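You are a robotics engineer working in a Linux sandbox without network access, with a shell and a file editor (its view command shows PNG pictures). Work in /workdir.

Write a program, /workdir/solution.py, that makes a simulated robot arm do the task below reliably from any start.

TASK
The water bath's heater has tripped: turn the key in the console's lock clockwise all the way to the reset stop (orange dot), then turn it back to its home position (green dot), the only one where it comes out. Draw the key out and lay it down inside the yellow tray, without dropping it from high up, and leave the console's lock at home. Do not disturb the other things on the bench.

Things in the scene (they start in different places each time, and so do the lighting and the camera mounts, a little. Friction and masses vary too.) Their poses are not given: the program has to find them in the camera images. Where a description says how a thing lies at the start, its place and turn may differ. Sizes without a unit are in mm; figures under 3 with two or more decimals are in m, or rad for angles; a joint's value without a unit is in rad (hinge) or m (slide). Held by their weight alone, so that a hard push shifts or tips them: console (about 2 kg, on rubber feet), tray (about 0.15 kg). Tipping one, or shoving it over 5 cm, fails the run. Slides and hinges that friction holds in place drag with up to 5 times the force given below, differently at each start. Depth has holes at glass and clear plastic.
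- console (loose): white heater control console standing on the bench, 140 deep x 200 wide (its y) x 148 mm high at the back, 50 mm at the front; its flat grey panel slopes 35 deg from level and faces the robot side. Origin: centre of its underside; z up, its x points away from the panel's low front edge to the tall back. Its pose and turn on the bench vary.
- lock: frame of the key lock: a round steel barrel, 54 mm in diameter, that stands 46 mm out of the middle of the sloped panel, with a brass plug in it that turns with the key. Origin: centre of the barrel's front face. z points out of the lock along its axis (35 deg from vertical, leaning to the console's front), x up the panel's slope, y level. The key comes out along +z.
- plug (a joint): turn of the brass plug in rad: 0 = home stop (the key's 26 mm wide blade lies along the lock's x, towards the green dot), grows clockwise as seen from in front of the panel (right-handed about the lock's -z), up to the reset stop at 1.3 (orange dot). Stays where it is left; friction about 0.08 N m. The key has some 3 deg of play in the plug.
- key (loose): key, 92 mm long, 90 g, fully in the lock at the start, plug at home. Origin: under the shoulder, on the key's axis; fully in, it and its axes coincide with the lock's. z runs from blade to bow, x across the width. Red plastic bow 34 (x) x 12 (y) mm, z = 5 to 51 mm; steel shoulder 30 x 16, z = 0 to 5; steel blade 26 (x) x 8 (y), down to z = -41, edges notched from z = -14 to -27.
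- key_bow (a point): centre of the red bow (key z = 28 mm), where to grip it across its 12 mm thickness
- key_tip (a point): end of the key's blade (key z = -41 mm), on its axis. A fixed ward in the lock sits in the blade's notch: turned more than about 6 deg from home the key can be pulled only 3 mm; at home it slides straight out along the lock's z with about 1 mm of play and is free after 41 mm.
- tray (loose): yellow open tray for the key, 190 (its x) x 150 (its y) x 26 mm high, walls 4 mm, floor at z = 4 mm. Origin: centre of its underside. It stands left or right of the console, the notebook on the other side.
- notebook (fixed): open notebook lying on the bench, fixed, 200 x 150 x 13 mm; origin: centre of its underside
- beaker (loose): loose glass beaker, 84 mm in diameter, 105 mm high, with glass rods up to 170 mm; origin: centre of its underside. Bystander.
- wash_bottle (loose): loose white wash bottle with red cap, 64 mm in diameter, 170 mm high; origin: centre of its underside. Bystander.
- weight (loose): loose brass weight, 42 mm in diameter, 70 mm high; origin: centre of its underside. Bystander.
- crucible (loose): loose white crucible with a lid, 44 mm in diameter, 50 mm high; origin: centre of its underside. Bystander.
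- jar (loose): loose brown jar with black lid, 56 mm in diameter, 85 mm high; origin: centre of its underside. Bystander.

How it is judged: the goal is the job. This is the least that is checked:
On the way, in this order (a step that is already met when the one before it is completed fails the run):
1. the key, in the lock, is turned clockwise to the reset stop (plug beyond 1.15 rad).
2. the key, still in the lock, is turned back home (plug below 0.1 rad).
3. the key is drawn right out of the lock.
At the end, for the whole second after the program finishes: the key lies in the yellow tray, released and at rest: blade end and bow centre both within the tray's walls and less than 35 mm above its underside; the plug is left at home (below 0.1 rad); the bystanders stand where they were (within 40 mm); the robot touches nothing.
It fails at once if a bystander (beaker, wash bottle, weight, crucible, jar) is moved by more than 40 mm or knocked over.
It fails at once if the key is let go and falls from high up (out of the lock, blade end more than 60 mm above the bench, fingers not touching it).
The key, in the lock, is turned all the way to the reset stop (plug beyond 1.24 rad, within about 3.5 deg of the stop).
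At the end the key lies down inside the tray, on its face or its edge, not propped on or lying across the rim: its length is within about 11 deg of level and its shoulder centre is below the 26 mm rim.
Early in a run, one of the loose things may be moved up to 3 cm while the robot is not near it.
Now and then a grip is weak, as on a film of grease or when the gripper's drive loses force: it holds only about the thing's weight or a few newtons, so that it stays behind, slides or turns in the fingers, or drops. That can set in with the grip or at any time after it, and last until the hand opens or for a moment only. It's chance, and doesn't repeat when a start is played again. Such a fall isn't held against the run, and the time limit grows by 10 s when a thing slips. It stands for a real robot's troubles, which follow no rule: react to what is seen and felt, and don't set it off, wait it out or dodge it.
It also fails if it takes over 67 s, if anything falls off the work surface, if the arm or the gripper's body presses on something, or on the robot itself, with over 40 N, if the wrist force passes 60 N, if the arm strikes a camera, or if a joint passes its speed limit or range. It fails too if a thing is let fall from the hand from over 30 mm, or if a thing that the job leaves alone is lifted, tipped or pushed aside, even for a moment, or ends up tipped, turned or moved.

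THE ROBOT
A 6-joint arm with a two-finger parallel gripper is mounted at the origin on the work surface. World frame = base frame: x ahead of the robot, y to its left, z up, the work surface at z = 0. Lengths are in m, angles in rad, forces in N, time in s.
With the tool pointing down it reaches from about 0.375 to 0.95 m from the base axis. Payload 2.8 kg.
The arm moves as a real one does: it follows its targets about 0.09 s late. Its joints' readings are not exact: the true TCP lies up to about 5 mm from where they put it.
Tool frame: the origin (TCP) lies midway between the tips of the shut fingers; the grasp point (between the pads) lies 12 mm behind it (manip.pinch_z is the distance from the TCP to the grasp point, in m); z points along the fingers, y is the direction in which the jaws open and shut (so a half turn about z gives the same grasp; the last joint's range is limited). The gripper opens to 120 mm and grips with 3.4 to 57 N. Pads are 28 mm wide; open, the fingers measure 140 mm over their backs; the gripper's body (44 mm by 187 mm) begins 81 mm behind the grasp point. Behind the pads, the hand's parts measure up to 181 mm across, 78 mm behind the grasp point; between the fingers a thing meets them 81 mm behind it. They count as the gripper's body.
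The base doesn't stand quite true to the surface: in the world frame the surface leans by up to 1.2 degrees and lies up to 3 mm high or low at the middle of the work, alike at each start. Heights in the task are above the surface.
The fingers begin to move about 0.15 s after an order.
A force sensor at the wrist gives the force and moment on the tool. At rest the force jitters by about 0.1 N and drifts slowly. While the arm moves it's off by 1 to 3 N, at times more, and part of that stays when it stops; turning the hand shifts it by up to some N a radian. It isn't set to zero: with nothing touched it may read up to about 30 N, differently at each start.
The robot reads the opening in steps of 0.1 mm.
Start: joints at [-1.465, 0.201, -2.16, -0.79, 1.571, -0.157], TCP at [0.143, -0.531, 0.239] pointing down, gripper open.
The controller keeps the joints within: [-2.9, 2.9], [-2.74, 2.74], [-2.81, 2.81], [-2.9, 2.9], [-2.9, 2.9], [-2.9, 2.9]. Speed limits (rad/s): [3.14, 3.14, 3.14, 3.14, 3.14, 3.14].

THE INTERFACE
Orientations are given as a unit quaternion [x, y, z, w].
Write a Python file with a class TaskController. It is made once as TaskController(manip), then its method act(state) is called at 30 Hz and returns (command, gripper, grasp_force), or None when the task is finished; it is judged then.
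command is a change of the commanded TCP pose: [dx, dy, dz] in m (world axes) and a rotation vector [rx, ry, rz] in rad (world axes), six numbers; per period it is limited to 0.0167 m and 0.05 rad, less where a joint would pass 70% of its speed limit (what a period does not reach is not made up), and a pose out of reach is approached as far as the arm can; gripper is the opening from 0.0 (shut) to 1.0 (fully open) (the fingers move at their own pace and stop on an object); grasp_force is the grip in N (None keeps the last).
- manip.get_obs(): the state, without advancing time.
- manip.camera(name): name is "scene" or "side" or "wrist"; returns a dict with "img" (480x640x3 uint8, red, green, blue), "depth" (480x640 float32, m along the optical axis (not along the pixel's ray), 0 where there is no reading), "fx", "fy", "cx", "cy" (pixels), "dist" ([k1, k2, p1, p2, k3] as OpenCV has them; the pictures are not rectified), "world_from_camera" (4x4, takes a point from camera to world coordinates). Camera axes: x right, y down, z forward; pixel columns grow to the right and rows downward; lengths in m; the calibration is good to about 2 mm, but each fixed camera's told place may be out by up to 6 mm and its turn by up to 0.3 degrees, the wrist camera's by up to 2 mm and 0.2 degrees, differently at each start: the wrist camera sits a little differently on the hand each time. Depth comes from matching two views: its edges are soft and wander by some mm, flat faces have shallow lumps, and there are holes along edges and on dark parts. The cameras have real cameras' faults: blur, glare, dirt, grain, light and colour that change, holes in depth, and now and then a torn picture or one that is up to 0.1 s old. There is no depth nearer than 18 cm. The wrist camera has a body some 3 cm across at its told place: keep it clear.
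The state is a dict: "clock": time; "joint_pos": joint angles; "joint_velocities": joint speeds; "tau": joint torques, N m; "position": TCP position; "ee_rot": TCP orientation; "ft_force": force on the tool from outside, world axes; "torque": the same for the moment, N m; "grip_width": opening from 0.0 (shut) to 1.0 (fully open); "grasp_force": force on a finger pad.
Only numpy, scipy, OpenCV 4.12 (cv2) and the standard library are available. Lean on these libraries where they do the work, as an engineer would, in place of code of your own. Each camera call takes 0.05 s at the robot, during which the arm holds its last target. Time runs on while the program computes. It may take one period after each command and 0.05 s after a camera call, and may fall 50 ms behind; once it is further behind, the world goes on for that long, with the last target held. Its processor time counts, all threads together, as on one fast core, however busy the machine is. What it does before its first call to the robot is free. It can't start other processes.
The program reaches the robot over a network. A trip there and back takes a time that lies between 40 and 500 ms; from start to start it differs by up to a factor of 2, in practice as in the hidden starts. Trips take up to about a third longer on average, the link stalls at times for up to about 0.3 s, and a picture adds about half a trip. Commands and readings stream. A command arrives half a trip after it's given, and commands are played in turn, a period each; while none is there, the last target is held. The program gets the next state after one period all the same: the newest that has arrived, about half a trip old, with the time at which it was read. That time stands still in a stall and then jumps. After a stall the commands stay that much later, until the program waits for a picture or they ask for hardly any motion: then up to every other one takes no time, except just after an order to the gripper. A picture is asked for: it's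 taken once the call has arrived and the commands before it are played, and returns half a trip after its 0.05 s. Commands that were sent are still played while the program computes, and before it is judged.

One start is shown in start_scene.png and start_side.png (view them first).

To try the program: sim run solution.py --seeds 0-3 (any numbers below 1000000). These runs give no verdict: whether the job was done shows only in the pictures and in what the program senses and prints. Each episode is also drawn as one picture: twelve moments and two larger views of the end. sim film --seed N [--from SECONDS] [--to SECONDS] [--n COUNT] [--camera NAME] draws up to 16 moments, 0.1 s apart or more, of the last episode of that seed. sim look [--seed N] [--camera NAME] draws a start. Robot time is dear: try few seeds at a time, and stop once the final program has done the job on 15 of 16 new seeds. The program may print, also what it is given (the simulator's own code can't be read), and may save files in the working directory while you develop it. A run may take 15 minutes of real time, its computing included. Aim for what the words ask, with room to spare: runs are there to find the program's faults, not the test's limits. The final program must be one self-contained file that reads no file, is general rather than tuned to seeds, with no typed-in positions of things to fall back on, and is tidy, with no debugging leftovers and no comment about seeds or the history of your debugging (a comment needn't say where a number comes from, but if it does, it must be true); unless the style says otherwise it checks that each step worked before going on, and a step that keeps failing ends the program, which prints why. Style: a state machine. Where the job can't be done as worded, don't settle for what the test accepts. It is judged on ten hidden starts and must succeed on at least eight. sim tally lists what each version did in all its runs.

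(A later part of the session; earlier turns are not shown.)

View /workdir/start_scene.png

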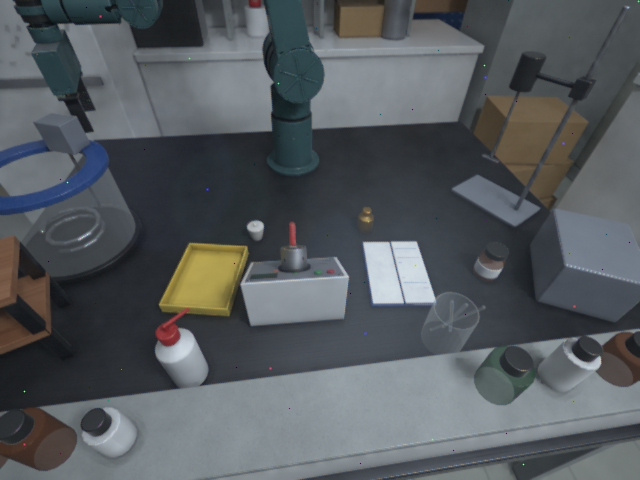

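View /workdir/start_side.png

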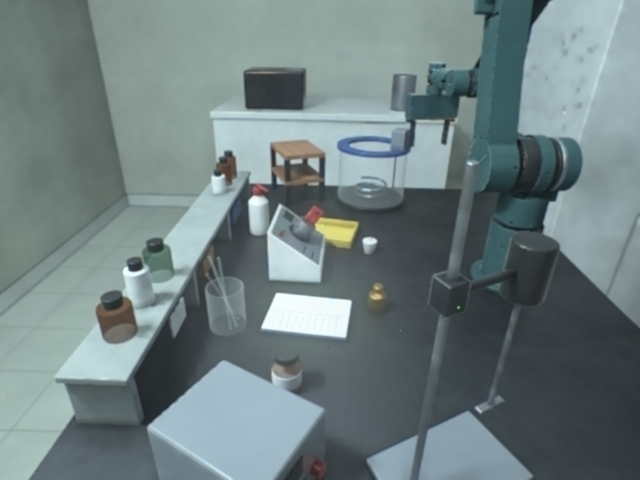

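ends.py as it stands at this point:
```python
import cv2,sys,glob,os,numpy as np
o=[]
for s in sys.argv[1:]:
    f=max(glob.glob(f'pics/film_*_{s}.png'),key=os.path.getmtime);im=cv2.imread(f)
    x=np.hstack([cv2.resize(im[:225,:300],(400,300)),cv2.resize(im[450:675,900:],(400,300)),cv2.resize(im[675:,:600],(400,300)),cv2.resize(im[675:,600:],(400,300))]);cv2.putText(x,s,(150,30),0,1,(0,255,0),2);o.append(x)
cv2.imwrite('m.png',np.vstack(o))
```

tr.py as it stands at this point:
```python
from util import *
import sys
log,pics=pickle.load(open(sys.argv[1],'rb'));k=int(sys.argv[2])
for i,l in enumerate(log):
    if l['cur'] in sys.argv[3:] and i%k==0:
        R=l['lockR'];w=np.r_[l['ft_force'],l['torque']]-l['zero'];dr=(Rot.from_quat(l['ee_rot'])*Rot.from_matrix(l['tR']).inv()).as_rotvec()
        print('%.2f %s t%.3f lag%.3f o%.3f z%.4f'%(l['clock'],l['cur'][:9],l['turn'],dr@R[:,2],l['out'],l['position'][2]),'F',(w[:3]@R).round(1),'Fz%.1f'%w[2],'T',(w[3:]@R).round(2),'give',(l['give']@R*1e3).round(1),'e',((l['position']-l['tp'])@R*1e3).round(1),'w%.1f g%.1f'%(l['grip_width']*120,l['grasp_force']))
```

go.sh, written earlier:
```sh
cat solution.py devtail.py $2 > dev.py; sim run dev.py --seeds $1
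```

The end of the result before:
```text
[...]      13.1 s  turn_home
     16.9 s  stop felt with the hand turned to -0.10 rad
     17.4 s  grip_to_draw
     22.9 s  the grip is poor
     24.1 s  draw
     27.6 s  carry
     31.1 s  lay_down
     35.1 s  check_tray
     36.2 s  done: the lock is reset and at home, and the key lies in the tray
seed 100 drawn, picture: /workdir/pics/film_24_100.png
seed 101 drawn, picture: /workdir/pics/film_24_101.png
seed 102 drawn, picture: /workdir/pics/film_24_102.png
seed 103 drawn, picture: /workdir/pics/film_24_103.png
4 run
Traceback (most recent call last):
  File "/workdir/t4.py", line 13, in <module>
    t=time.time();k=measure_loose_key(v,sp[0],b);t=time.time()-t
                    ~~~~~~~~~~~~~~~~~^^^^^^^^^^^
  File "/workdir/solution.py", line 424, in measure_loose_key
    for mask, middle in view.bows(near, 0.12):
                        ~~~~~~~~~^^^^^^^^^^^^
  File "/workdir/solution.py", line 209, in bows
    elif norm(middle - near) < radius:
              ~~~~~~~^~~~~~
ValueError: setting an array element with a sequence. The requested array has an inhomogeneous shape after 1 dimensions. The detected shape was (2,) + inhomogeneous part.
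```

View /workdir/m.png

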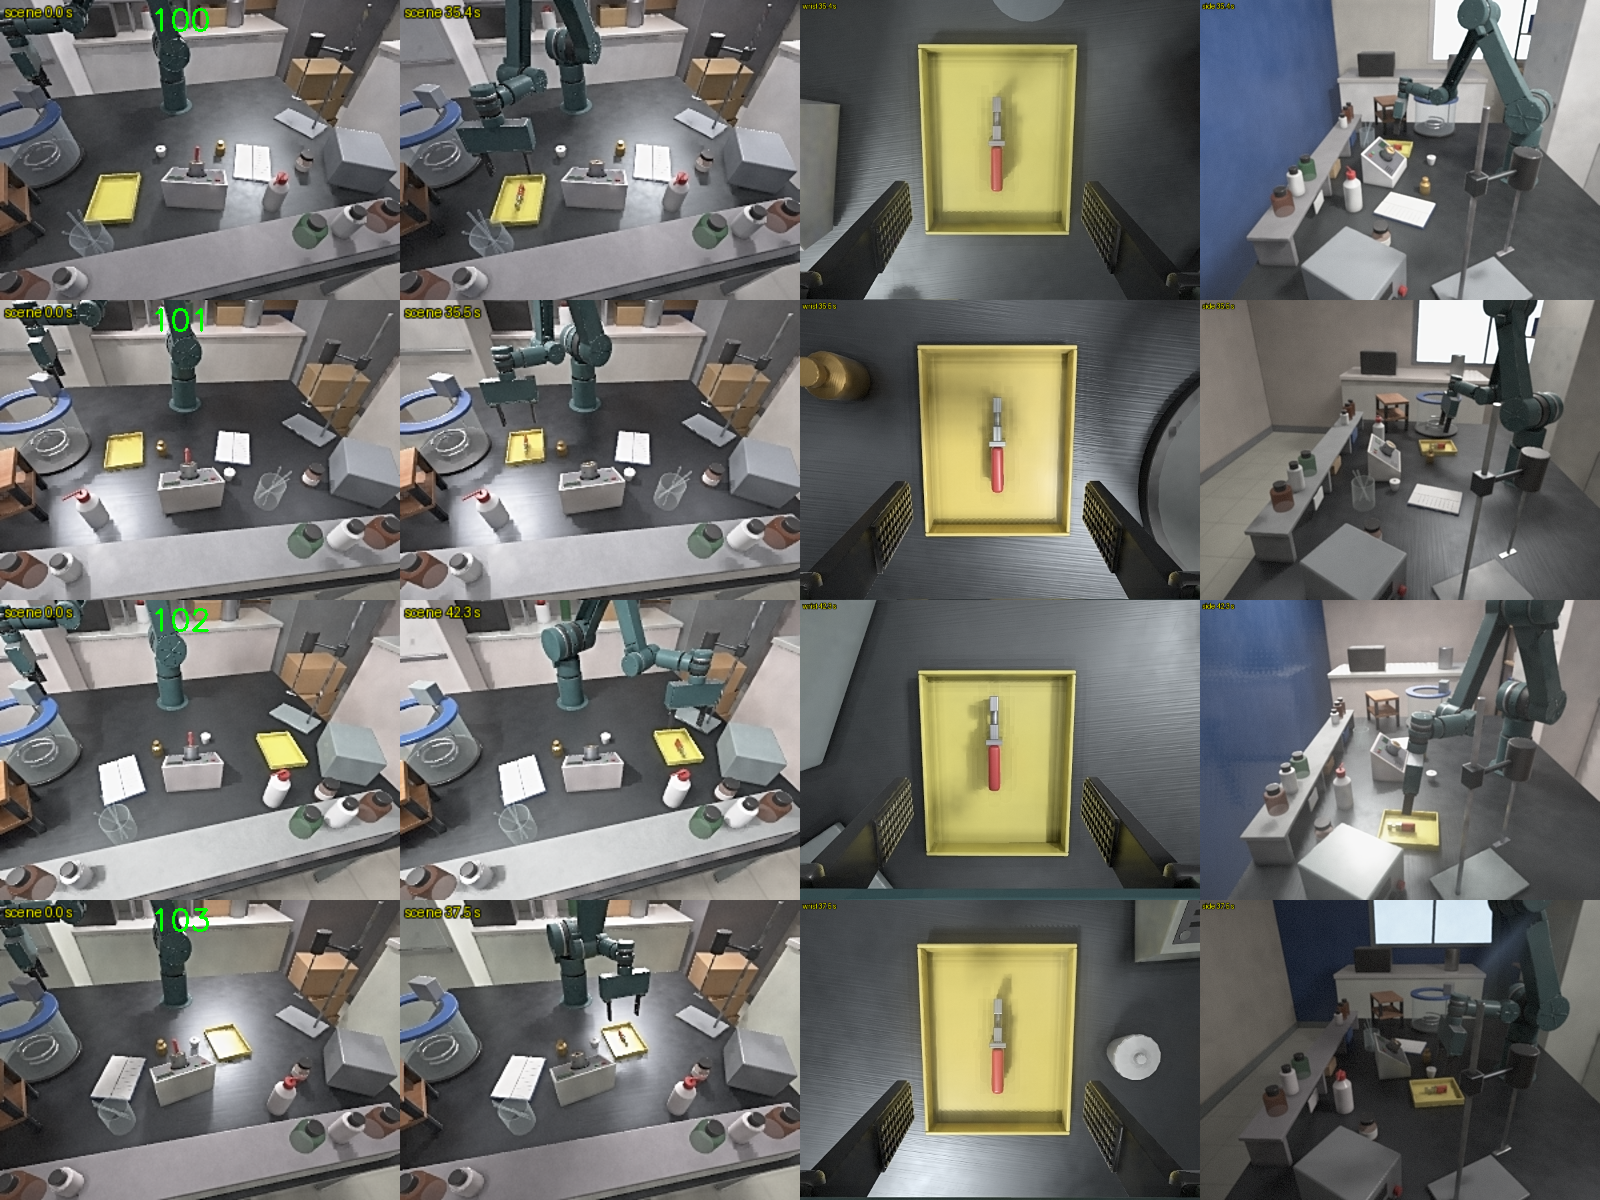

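```bash
cd /workdir; sim run solution.py --seeds 104-109 | grep -vE "s  (survey|grip_to_turn|turn_to_reset|turn_home|check_tray)$|drawn|printed"; python3 ends.py 104 105 106 107 108 109
```

View /workdir/m.png

```text
seed 104: ran (35.98 s, 0.09 s of it while the program computed)
  peaks (forces smoothed over 0.04 s; joint_speed as a share of its limit): {'wrist_N': 8.48, 'joint_speed': 0.49}
      4.6 s  look_at_lock
     13.3 s  stop felt with the hand turned to 1.41 rad
     17.0 s  stop felt with the hand turned to -0.09 rad
     17.6 s  grip_to_draw
     22.6 s  draw
     26.0 s  carry
     29.7 s  lay_down
     34.6 s  done: the lock is reset and at home, and the key lies in the tray
seed 105: ran (37.75 s, 0.05 s of it while the program computed)
  peaks (forces smoothed over 0.04 s; joint_speed as a share of its limit): {'wrist_N': 8.62, 'joint_speed': 0.51}
      4.5 s  look_at_lock
     14.2 s  stop felt with the hand turned to 1.49 rad
     18.2 s  stop felt with the hand turned to -0.10 rad
     18.7 s  grip_to_draw
     23.9 s  draw
     27.3 s  carry
     30.1 s  lay_down
     36.4 s  done: the lock is reset and at home, and the key lies in the tray
seed 106: ran (35.28 s, 0.05 s of it while the program computed)
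  peaks (forces smoothed over 0.04 s; joint_speed as a share of its limit): {'wrist_N': 10.4, 'joint_speed': 0.49}
      4.3 s  look_at_lock
     13.1 s  stop felt with the hand turned to 1.42 rad
     17.1 s  stop felt with the hand turned to -0.11 rad
     17.6 s  grip_to_draw
     22.4 s  draw
     25.8 s  carry
     28.7 s  lay_down
     33.9 s  done: the lock is reset and at home, and the key lies in the tray
seed 107: ran (35.72 s, 0.05 s of it while the program computed)
  peaks (forces smoothed over 0.04 s; joint_speed as a share of its limit): {'wrist_N': 9.05, 'joint_speed': 0.49}
      4.3 s  look_at_lock
     12.7 s  stop felt with the hand turned to 1.40 rad
     16.5 s  stop felt with the hand turned to -0.11 rad
     17.1 s  grip_to_draw
     21.8 s  draw
     25.3 s  carry
     28.3 s  lay_down
     34.3 s  done: the lock is reset and at home, and the key lies in the tray
seed 108: ran (35.5 s)
  peaks (forces smoothed over 0.04 s; joint_speed as a share of its limit): {'wrist_N': 8.17, 'joint_speed': 0.59}
      4.4 s  look_at_lock
     13.0 s  stop felt with the hand turned to 1.41 rad
     16.9 s  stop felt with the hand turned to -0.11 rad
     17.4 s  grip_to_draw
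     22.1 s  draw
     25.6 s  carry
     28.5 s  lay_down
     34.1 s  done: the lock is reset and at home, and the key lies in the tray
seed 109: ran (37.34 s)
  peaks (forces smoothed over 0.04 s; joint_speed as a share of its limit): {'wrist_N': 7.54, 'joint_speed': 0.52}
      4.6 s  look_at_lock
     14.5 s  stop felt with the hand turned to 1.41 rad
     18.5 s  stop felt with the hand turned to -0.12 rad
     19.0 s  grip_to_draw
     24.1 s  draw
     27.6 s  carry
     30.8 s  lay_down
     36.0 s  done: the lock is reset and at home, and the key lies in the tray
6 run
```

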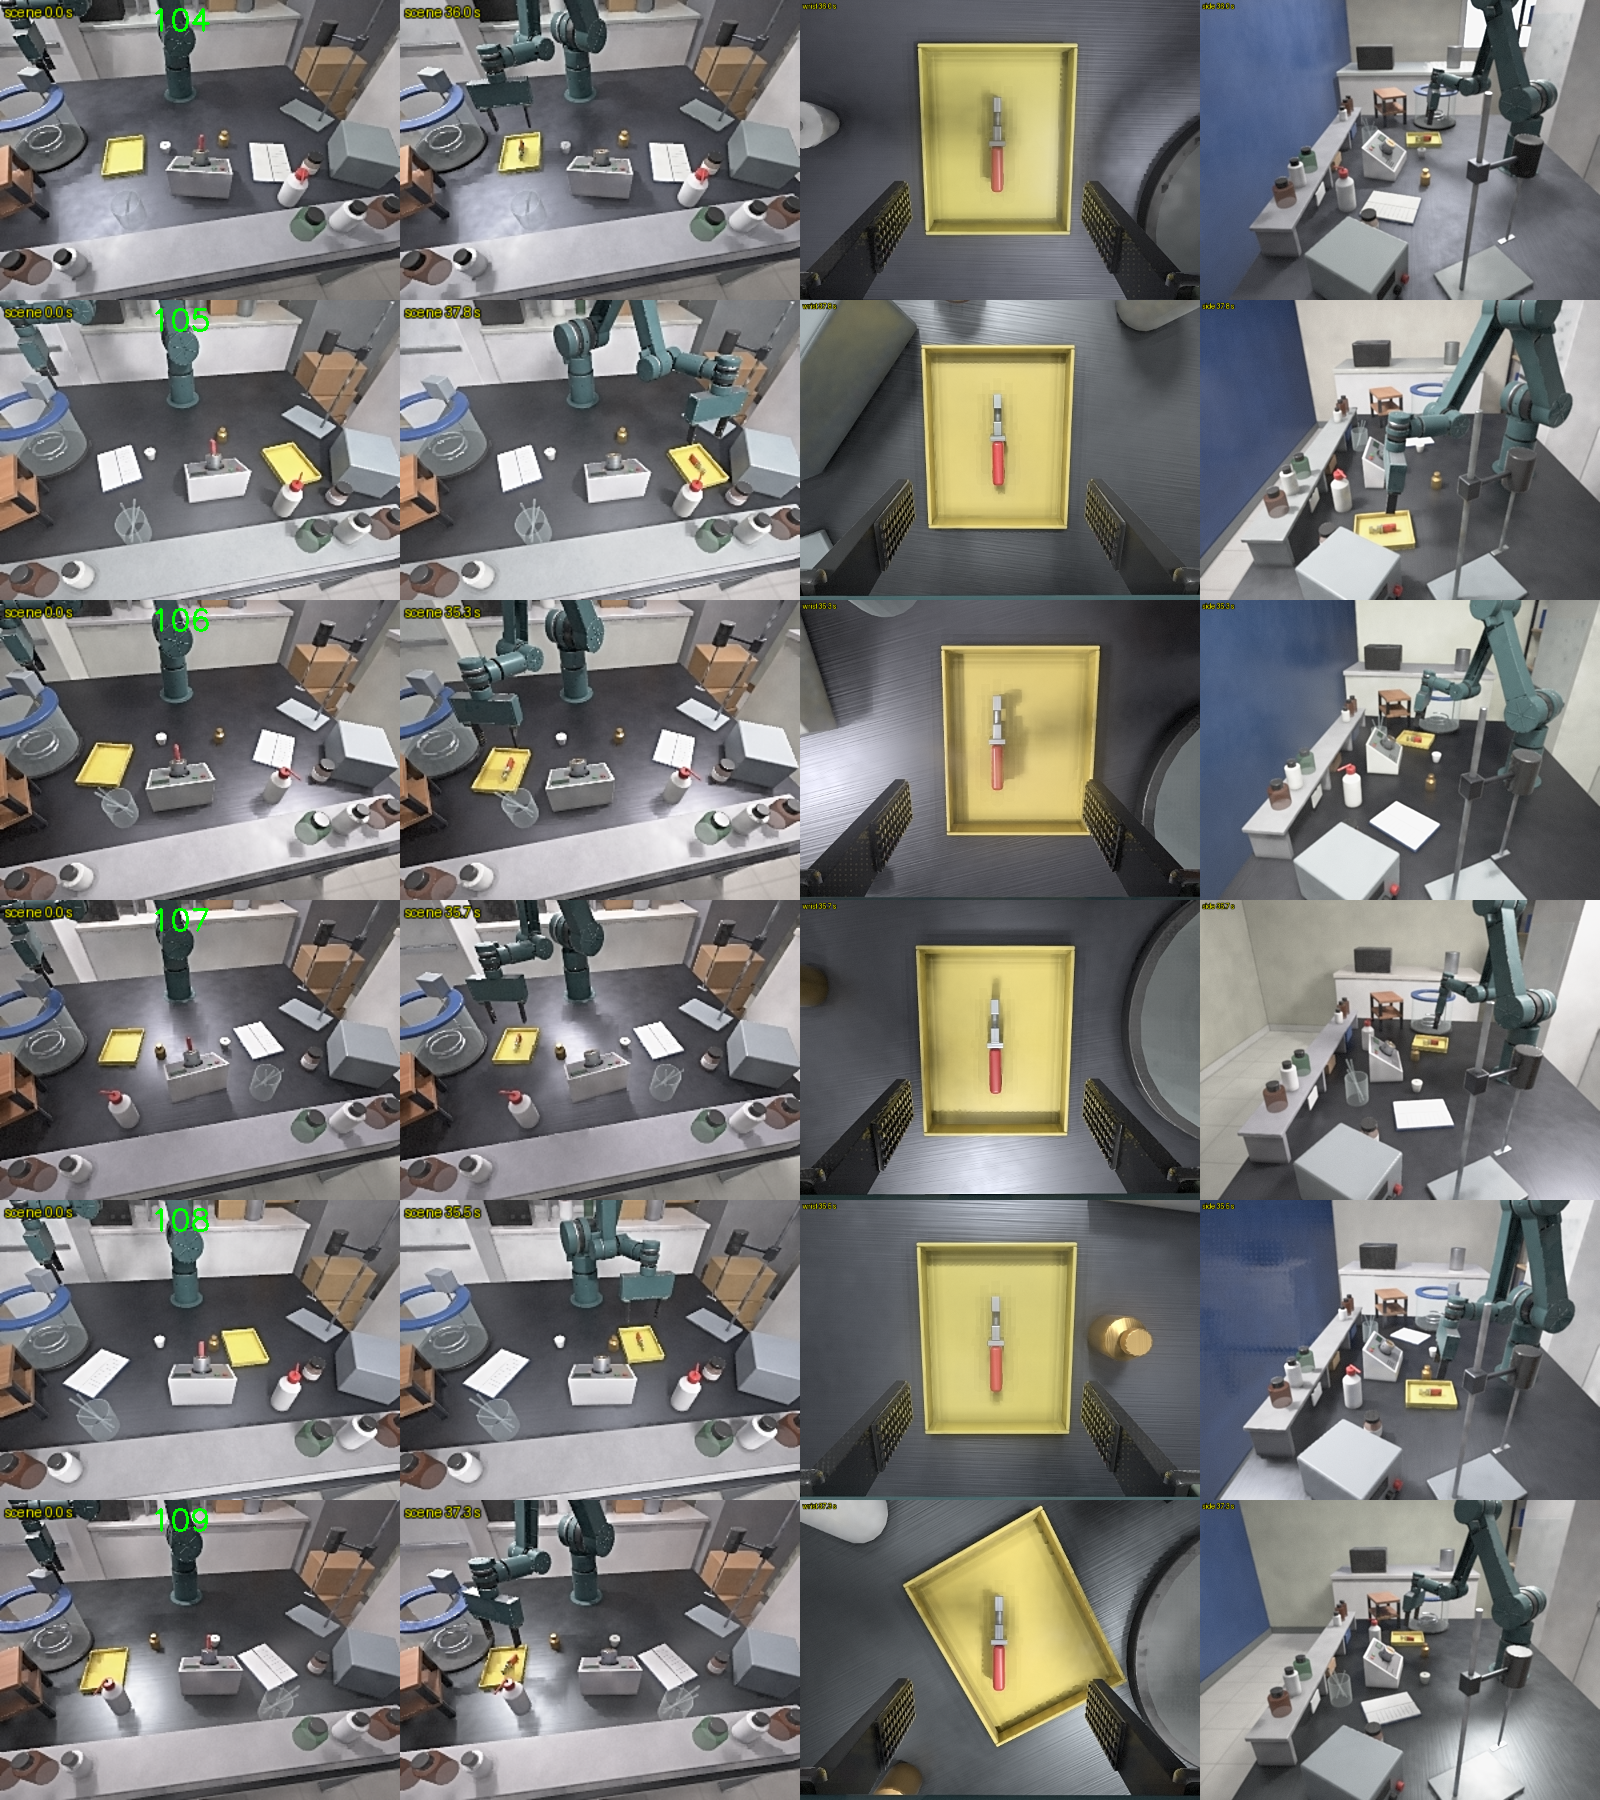

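```bash
cd /workdir; sim film --seed 105 --from 9 --to 19 --n 6 --camera side; python3 - <<'E'
import cv2,glob,os,numpy as np
o=[]
for s in (104,105,106):
    im=cv2.imread(max(glob.glob(f'pics/film_*_{s}.png'),key=os.path.getmtime));fr=[im[r*225:(r+1)*225,c*300:(c+1)*300] for r in range(3) for c in range(4)]
    big=lambda x:cv2.resize(x[80:180,40:260],None,fx=2.9,fy=2.9,interpolation=cv2.INTER_CUBIC)
    d=lambda a,b:cv2.convertScaleAbs(cv2.absdiff(fr[a],fr[b]),alpha=3)
    o.append(np.hstack([big(fr[11]),big(d(0,2)),big(d(2,11))]))
cv2.imwrite('m.png',np.vstack(o))
E
```

View /workdir/m.png

```text
picture: /workdir/pics/part_1_105.png
```

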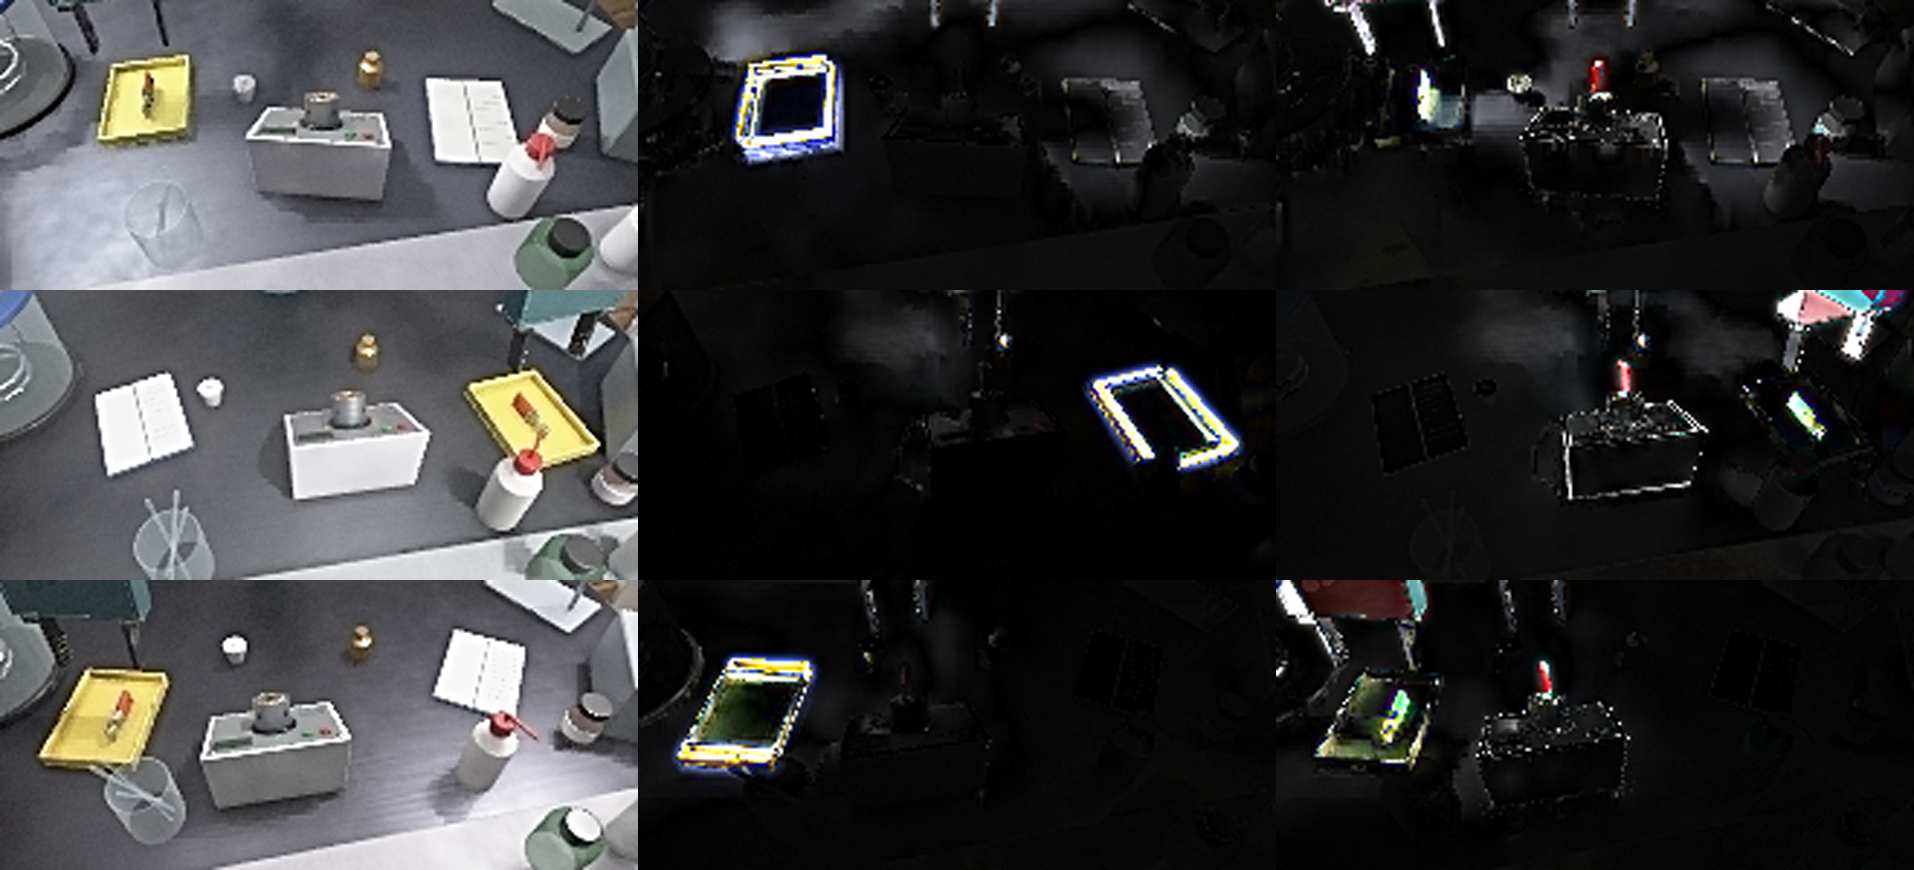

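```bash
cd /workdir; bash go.sh 105 | tee /tmp/o | head -20; f=$(grep -o 'data/run_.*pkl' /tmp/o); python3 tr.py $f 5 turn_to_reset turn_home | cut -c1-160
```

```text
seed 105: ran (38.02 s, 0.07 s of it while the program computed)
  peaks (forces smoothed over 0.04 s; joint_speed as a share of its limit): {'wrist_N': 8.55, 'joint_speed': 0.51}
  printed:
    LOG data/run_41f3d3.pkl
      0.0 s  survey
      4.4 s  look_at_lock
       lock [0.5708 0.0557 0.1478] -3.5 tray [0.549 0.379 0.005] 7.8
      6.3 s  grip_to_turn
       lock [0.5639 0.0572 0.1368] turn 0.000 out 0.0000 give [0. 0. 0.] w 0.0700 q [-0.05  0.14 -2.35 -1.09  1.57  0.01]
      9.5 s  turn_to_reset
       lock [0.5639 0.0572 0.1368] turn 0.000 out 0.0000 give [0. 0. 0.] w 0.0119 q [-0.06  0.88 -2.46 -2.37  1.59 -0.04]
     14.3 s  stop felt with the hand turned to 1.51 rad
     14.3 s  turn_home
       lock [0.5639 0.0572 0.1368] turn 1.509 out 0.0000 give [-0.4  0.  -2.5] w 0.0120 q [-0.06  0.88 -2.46 -2.37  1.58  1.43]
     18.3 s  stop felt with the hand turned to -0.10 rad
     18.8 s  grip_to_draw
       lock [0.564  0.0576 0.1368] turn -0.010 out 0.0000 give [ 0.6  1.  -0.2] w 0.0119 q [-0.06  0.88 -2.46 -2.36  1.58 -0.1 ]
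     24.0 s  draw
       lock [0.564  0.0576 0.1368] turn -0.010 out 0.0000 give [0. 0. 0.] w 0.0118 q [-0.04  0.64 -1.5   0.19  1.53 -0.01]
     27.4 s  carry
9.56 turn_to_r t0.010 lag0.010 o0.000 z0.1512 F [0.3 0.6 0.1] Fz0.2 T [0.1  0.03 0.01] give [0. 0. 0.] e [1.3 0.3 0. ] w11.9 g35.0
9.72 turn_to_r t0.060 lag0.053 o0.000 z0.1512 F [0.5 0.6 0.4] Fz0.6 T [ 0.14 -0.    0.02] give [0. 0. 0.] e [1.3 0.4 0. ] w11.9 g35.0
9.88 turn_to_r t0.150 lag0.099 o0.000 z0.1513 F [ 0.8  0.9 -0.4] Fz0.2 T [ 0.34 -0.13  0.01] give [0. 0. 0.] e [1.4 0.7 0. ] w11.9 g35.0
10.06 turn_to_r t0.250 lag0.113 o0.000 z0.1513 F [ 1.3  0.8 -0.4] Fz0.4 T [ 0.28 -0.16  0.42] give [0. 0. 0.] e [1.4 0.6 0.1] w11.9 g35.0
10.22 turn_to_r t0.350 lag0.114 o0.000 z0.1513 F [ 0.8  0.8 -0.3] Fz0.2 T [ 0.18 -0.13  0.43] give [0. 0. 0.] e [1.4 0.5 0.1] w11.9 g35.0
10.39 turn_to_r t0.450 lag0.113 o0.000 z0.1513 F [ 0.3  0.3 -0.1] Fz0.0 T [ 0.1  -0.06  0.42] give [0. 0. 0.] e [1.4 0.4 0. ] w11.9 g35.0
10.56 turn_to_r t0.550 lag0.120 o0.000 z0.1512 F [0.6 0.3 0.3] Fz0.6 T [ 0.01 -0.    0.42] give [0. 0. 0.] e [1.3 0.2 0. ] w11.9 g35.0
10.72 turn_to_r t0.650 lag0.147 o0.000 z0.1512 F [-0.5 -0.1  1.3] Fz0.8 T [-0.07  0.07  0.43] give [0. 0. 0.] e [1.3 0.2 0. ] w11.9 g35.0
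10.89 turn_to_r t0.750 lag0.148 o0.000 z0.1512 F [-0.6 -0.7  0.6] Fz0.2 T [-0.13  0.19  0.44] give [0. 0. 0.] e [1.2 0.  0. ] w11.9 g35.0
11.06 turn_to_r t0.850 lag0.148 o0.000 z0.1511 F [-1.  -1.1  1.3] Fz0.5 T [-0.2   0.33  0.46] give [0. 0. 0.] e [ 1.1 -0.1  0. ] w11.9 g35.0
11.12 turn_to_r t0.950 lag0.208 o0.000 z0.1511 F [-1.7 -0.7  1.4] Fz0.2 T [-0.2   0.38  0.44] give [0. 0. 0.] e [ 1.1 -0.1  0. ] w11.9 g35.0
11.39 turn_to_r t1.050 lag0.186 o0.000 z0.1510 F [-1.5 -1.6  2.6] Fz1.4 T [-0.31  0.55  0.44] give [0. 0. 0.] e [ 1.  -0.2  0. ] w11.9 g35.0
11.56 turn_to_r t1.149 lag0.236 o0.000 z0.1510 F [-1.7 -1.7  2.5] Fz1.1 T [-0.33  0.63  0.48] give [0. 0. 0.] e [ 0.9 -0.3  0. ] w11.9 g35.0
11.72 turn_to_r t1.224 lag0.214 o0.000 z0.1509 F [-3.1 -1.8  3.2] Fz0.9 T [-0.37  0.79  0.45] give [-0. -0.  0.] e [ 0.8 -0.3 -0. ] w11.9 g35.0
11.89 turn_to_r t1.272 lag0.162 o0.000 z0.1508 F [-2.8 -1.9  2.9] Fz0.8 T [-0.32  0.83  0.43] give [-0.1 -0.   0.1] e [ 0.8 -0.4 -0.1] w11.9 g35.0
12.05 turn_to_r t1.303 lag0.111 o0.000 z0.1508 F [-2.5 -1.1  1.3] Fz-0.3 T [-0.31  0.81  0.44] give [-0.1 -0.   0.1] e [ 0.8 -0.3 -0.2] w11.9 g35.0
12.22 turn_to_r t1.323 lag0.070 o0.000 z0.1507 F [-3.3 -1.8  2.5] Fz0.2 T [-0.32  0.93  0.43] give [-0.1 -0.   0.1] e [ 0.7 -0.3 -0.2] w11.9 g35.0
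12.39 turn_to_r t1.338 lag0.046 o0.000 z0.1507 F [-3.2 -1.   1.8] Fz-0.3 T [-0.21  0.99  0.43] give [-0.1 -0.1  0.1] e [ 0.7 -0.4 -0.2] w11.9 g35.0
12.47 turn_to_r t1.353 lag0.047 o0.000 z0.1507 F [-3.6 -1.1  2.3] Fz-0.1 T [-0.19  1.    0.43] give [-0.1 -0.1  0.1] e [ 0.7 -0.4 -0.2] w11.9 g35.0
12.72 turn_to_r t1.368 lag0.035 o0.000 z0.1507 F [-4.  -0.6 -0.9] Fz-3.0 T [-0.11  1.06  0.41] give [-0.1 -0.1  0.1] e [ 0.7 -0.3 -0.2] w11.9 g35.0
12.89 turn_to_r t1.383 lag0.035 o0.000 z0.1507 F [-4.1 -0.1 -3.5] Fz-5.1 T [-0.03  1.07  0.43] give [-0.2 -0.1  0.1] e [ 0.8 -0.3 -0.2] w11.9 g35.0
13.06 turn_to_r t1.398 lag0.035 o0.000 z0.1507 F [-5.2  0.2 -4.3] Fz-6.4 T [0.02 1.31 0.42] give [-0.3 -0.1 -0. ] e [ 1.  -0.3 -0.1] w11.9 g35.0
13.22 turn_to_r t1.413 lag0.035 o0.000 z0.1507 F [-4.9  0.8 -5.2] Fz-7.1 T [0.09 1.32 0.42] give [-0.5 -0.1 -0.2] e [ 1.3 -0.3 -0. ] w11.9 g35.0
13.39 turn_to_r t1.428 lag0.035 o0.000 z0.1508 F [-4.3  0.7 -6. ] Fz-7.4 T [0.13 1.17 0.49] give [-0.7 -0.  -0.5] e [ 1.6 -0.3  0.2] w11.9 g35.0
13.56 turn_to_r t1.443 lag0.035 o0.000 z0.1510 F [-4.2  0.6 -6. ] Fz-7.3 T [-0.02  1.32  0.5 ] give [-0.9  0.  -0.7] e [ 2.  -0.3  0.7] w11.9 g35.1
13.72 turn_to_r t1.458 lag0.036 o0.000 z0.1514 F [-4.5 -0.1 -6.3] Fz-7.7 T [-0.09  1.5   0.5 ] give [-1.1  0.  -1. ] e [ 2.4 -0.2  1.3] w11.9 g35.1
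13.89 turn_to_r t1.473 lag0.036 o0.000 z0.1519 F [-4.9  0.5 -6.4] Fz-8.0 T [-0.12  1.61  0.49] give [-1.4  0.  -1.4] e [ 3.  -0.2  1.9] w11.9 g35.1
14.05 turn_to_r t1.488 lag0.036 o0.000 z0.1523 F [-5.5  0.  -5.3] Fz-7.5 T [-0.12  1.84  0.46] give [-1.6  0.1 -1.7] e [ 3.7 -0.2  2.4] w11.9 g35.2
14.22 turn_to_r t1.503 lag0.037 o0.000 z0.1523 F [-3.4  0.7 -0.7] Fz-2.5 T [-0.12  1.38  0.62] give [-1.8  0.1 -1.8] e [ 4.2 -0.1  2.4] w12.0 g35.3
14.38 turn_home t1.499 lag0.019 o0.000 z0.1523 F [-1.1  0.9  3.3] Fz2.1 T [-0.08  0.84  0.8 ] give [-1.8  0.1 -1.8] e [ 4.4 -0.   2.2] w12.0 g35.4
14.56 turn_home t1.449 lag-0.046 o0.000 z0.1522 F [1.3 0.4 7.1] Fz6.6 T [-0.06  0.25  0.97] give [-1.8  0.1 -1.7] e [4.5 0.  1.9] w12.1 g35.6
14.72 turn_home t1.359 lag-0.145 o0.000 z0.1522 F [2.2 1.  6.5] Fz6.6 T [-0.06  0.02  1.04] give [-1.7  0.1 -1.4] e [4.5 0.1 1.6] w12.1 g35.8
14.88 turn_home t1.259 lag-0.220 o0.000 z0.1521 F [2.5 0.4 6.4] Fz6.6 T [-0.11  0.18  0.64] give [-1.6  0.1 -1.1] e [ 4.3 -0.1  1.2] w11.9 g35.3
15.06 turn_home t1.159 lag-0.247 o0.000 z0.1514 F [ 0.9 -0.4 -0.6] Fz0.1 T [-0.1  -0.09  0.01] give [-1.5  0.1 -1. ] e [ 3.8 -0.3  0.7] w11.9 g35.0
15.22 turn_home t1.059 lag-0.252 o0.000 z0.1518 F [ 5.   1.  -0.7] Fz2.2 T [-0.03 -0.46 -0.39] give [-1.5  0.1 -1. ] e [ 4.3 -0.2  0.8] w11.9 g35.1
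15.38 turn_home t0.959 lag-0.257 o0.000 z0.1519 F [ 6.   1.4 -1.4] Fz2.2 T [ 0.01 -0.72 -0.43] give [-1.4  0.2 -1.1] e [ 4.3 -0.2  0.8] w11.9 g35.1
15.56 turn_home t0.859 lag-0.252 o0.000 z0.1521 F [ 7.2  0.8 -1.7] Fz2.6 T [ 0.07 -0.91 -0.42] give [-1.2  0.2 -1.1] e [ 4.3 -0.1  1. ] w11.9 g35.1
15.72 turn_home t0.759 lag-0.252 o0.000 z0.1522 F [5.7 1.2 0.4] Fz3.5 T [ 0.09 -0.8  -0.41] give [-0.9  0.2 -1.2] e [ 4.  -0.1  1.2] w11.9 g35.1
15.88 turn_home t0.659 lag-0.257 o0.000 z0.1523 F [ 6.4  2.  -0.3] Fz3.3 T [ 0.19 -0.96 -0.43] give [-0.6  0.3 -1.2] e [3.9 0.  1.2] w11.9 g35.1
16.06 turn_home t0.559 lag-0.252 o0.000 z0.1523 F [5.2 2.5 1.6] Fz4.2 T [ 0.23 -0.51 -0.4 ] give [-0.4  0.4 -1.1] e [3.8 0.1 1.1] w11.9 g35.1
16.23 turn_home t0.459 lag-0.252 o0.000 z0.1524 F [4.5 2.9 2.4] Fz4.5 T [ 0.27 -0.49 -0.39] give [-0.3  0.4 -1.1] e [3.8 0.3 1. ] w11.9 g35.2
16.39 turn_home t0.359 lag-0.252 o0.000 z0.1524 F [3.9 3.5 2.5] Fz4.2 T [ 0.29 -0.41 -0.37] give [-0.2  0.6 -1. ] e [3.8 0.3 0.9] w11.9 g35.2
16.56 turn_home t0.259 lag-0.252 o0.000 z0.1524 F [3.8 4.2 2.2] Fz3.9 T [ 0.28 -0.43 -0.38] give [-0.1  0.7 -0.9] e [3.7 0.1 0.9] w11.9 g35.2
16.73 turn_home t0.159 lag-0.252 o0.000 z0.1524 F [2.8 3.3 3.2] Fz4.1 T [ 0.1  -0.32 -0.37] give [ 0.   0.7 -0.9] e [ 3.5 -0.2  0.8] w11.9 g35.2
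16.88 turn_home t0.082 lag-0.234 o0.000 z0.1523 F [3.5 3.1 2.6] Fz4.0 T [ 0.22 -0.43 -0.41] give [ 0.1  0.8 -0.8] e [ 3.4 -0.1  0.7] w11.9 g35.2
17.06 turn_home t0.032 lag-0.179 o0.000 z0.1523 F [2.  2.3 3.4] Fz3.9 T [ 0.01 -0.35 -0.39] give [ 0.1  0.9 -0.7] e [ 3.3 -0.5  0.6] w11.9 g35.1
17.23 turn_home t-0.001 lag-0.124 o0.000 z0.1523 F [2.6 2.6 1.9] Fz3.0 T [ 0.15 -0.35 -0.39] give [ 0.2  0.9 -0.7] e [ 3.3 -0.4  0.6] w11.9 g35.1
17.39 turn_home t-0.022 lag-0.084 o0.000 z0.1523 F [2.4 2.9 2.4] Fz3.3 T [ 0.19 -0.39 -0.41] give [ 0.2  0.9 -0.7] e [ 3.2 -0.3  0.6] w11.9 g35.1
17.55 turn_home t-0.037 lag-0.056 o0.000 z0.1517 F [3.3 2.5 4.2] Fz5.3 T [ 0.03 -0.69 -0.39] give [ 0.2  1.  -0.6] e [ 2.8 -0.2  0.1] w11.9 g35.1
17.71 turn_home t-0.052 lag-0.043 o0.000 z0.1517 F [2.7 2.7 3.7] Fz4.5 T [-0.01 -0.67 -0.49] give [ 0.3  1.  -0.5] e [ 2.7 -0.1 -0. ] w11.9 g35.2
17.84 turn_home t-0.067 lag-0.042 o0.000 z0.1517 F [2.4 1.4 3.4] Fz4.2 T [-0.24 -0.6  -0.46] give [ 0.3  1.1 -0.5] e [ 2.7 -0.5 -0.1] w11.9 g35.2
18.06 turn_home t-0.082 lag-0.037 o0.000 z0.1517 F [1.5 0.1 2.1] Fz2.6 T [-0.46 -0.49 -0.52] give [ 0.3  1.1 -0.5] e [ 2.7 -0.7 -0.1] w11.9 g35.2
18.23 turn_home t-0.097 lag-0.037 o0.000 z0.1517 F [ 2.6 -1.4  0.7] Fz2.1 T [-0.62 -0.75 -0.59] give [ 0.3  1.1 -0.5] e [ 2.6 -0.9 -0. ] w11.9 g35.2
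18.39 turn_home t-0.064 lag0.010 o0.000 z0.1517 F [ 3.3 -2.4  0.6] Fz2.3 T [-0.73 -0.9  -0.75] give [ 0.3  1.1 -0.5] e [ 2.2 -0.9  0.2] w11.9 g35.2
18.56 turn_home t-0.019 lag0.070 o0.000 z0.1517 F [ 3.3 -3.6  1.1] Fz2.8 T [-0.86 -0.87 -0.88] give [ 0.4  1.  -0.5] e [ 2.  -0.7  0.3] w12.0 g35.3
18.73 turn_home t-0.010 lag0.073 o0.000 z0.1517 F [ 4.2 -4.3  1.6] Fz3.8 T [-1.06 -0.93 -0.62] give [ 0.4  1.  -0.5] e [ 1.9 -0.6  0.4] w11.9 g35.1
```

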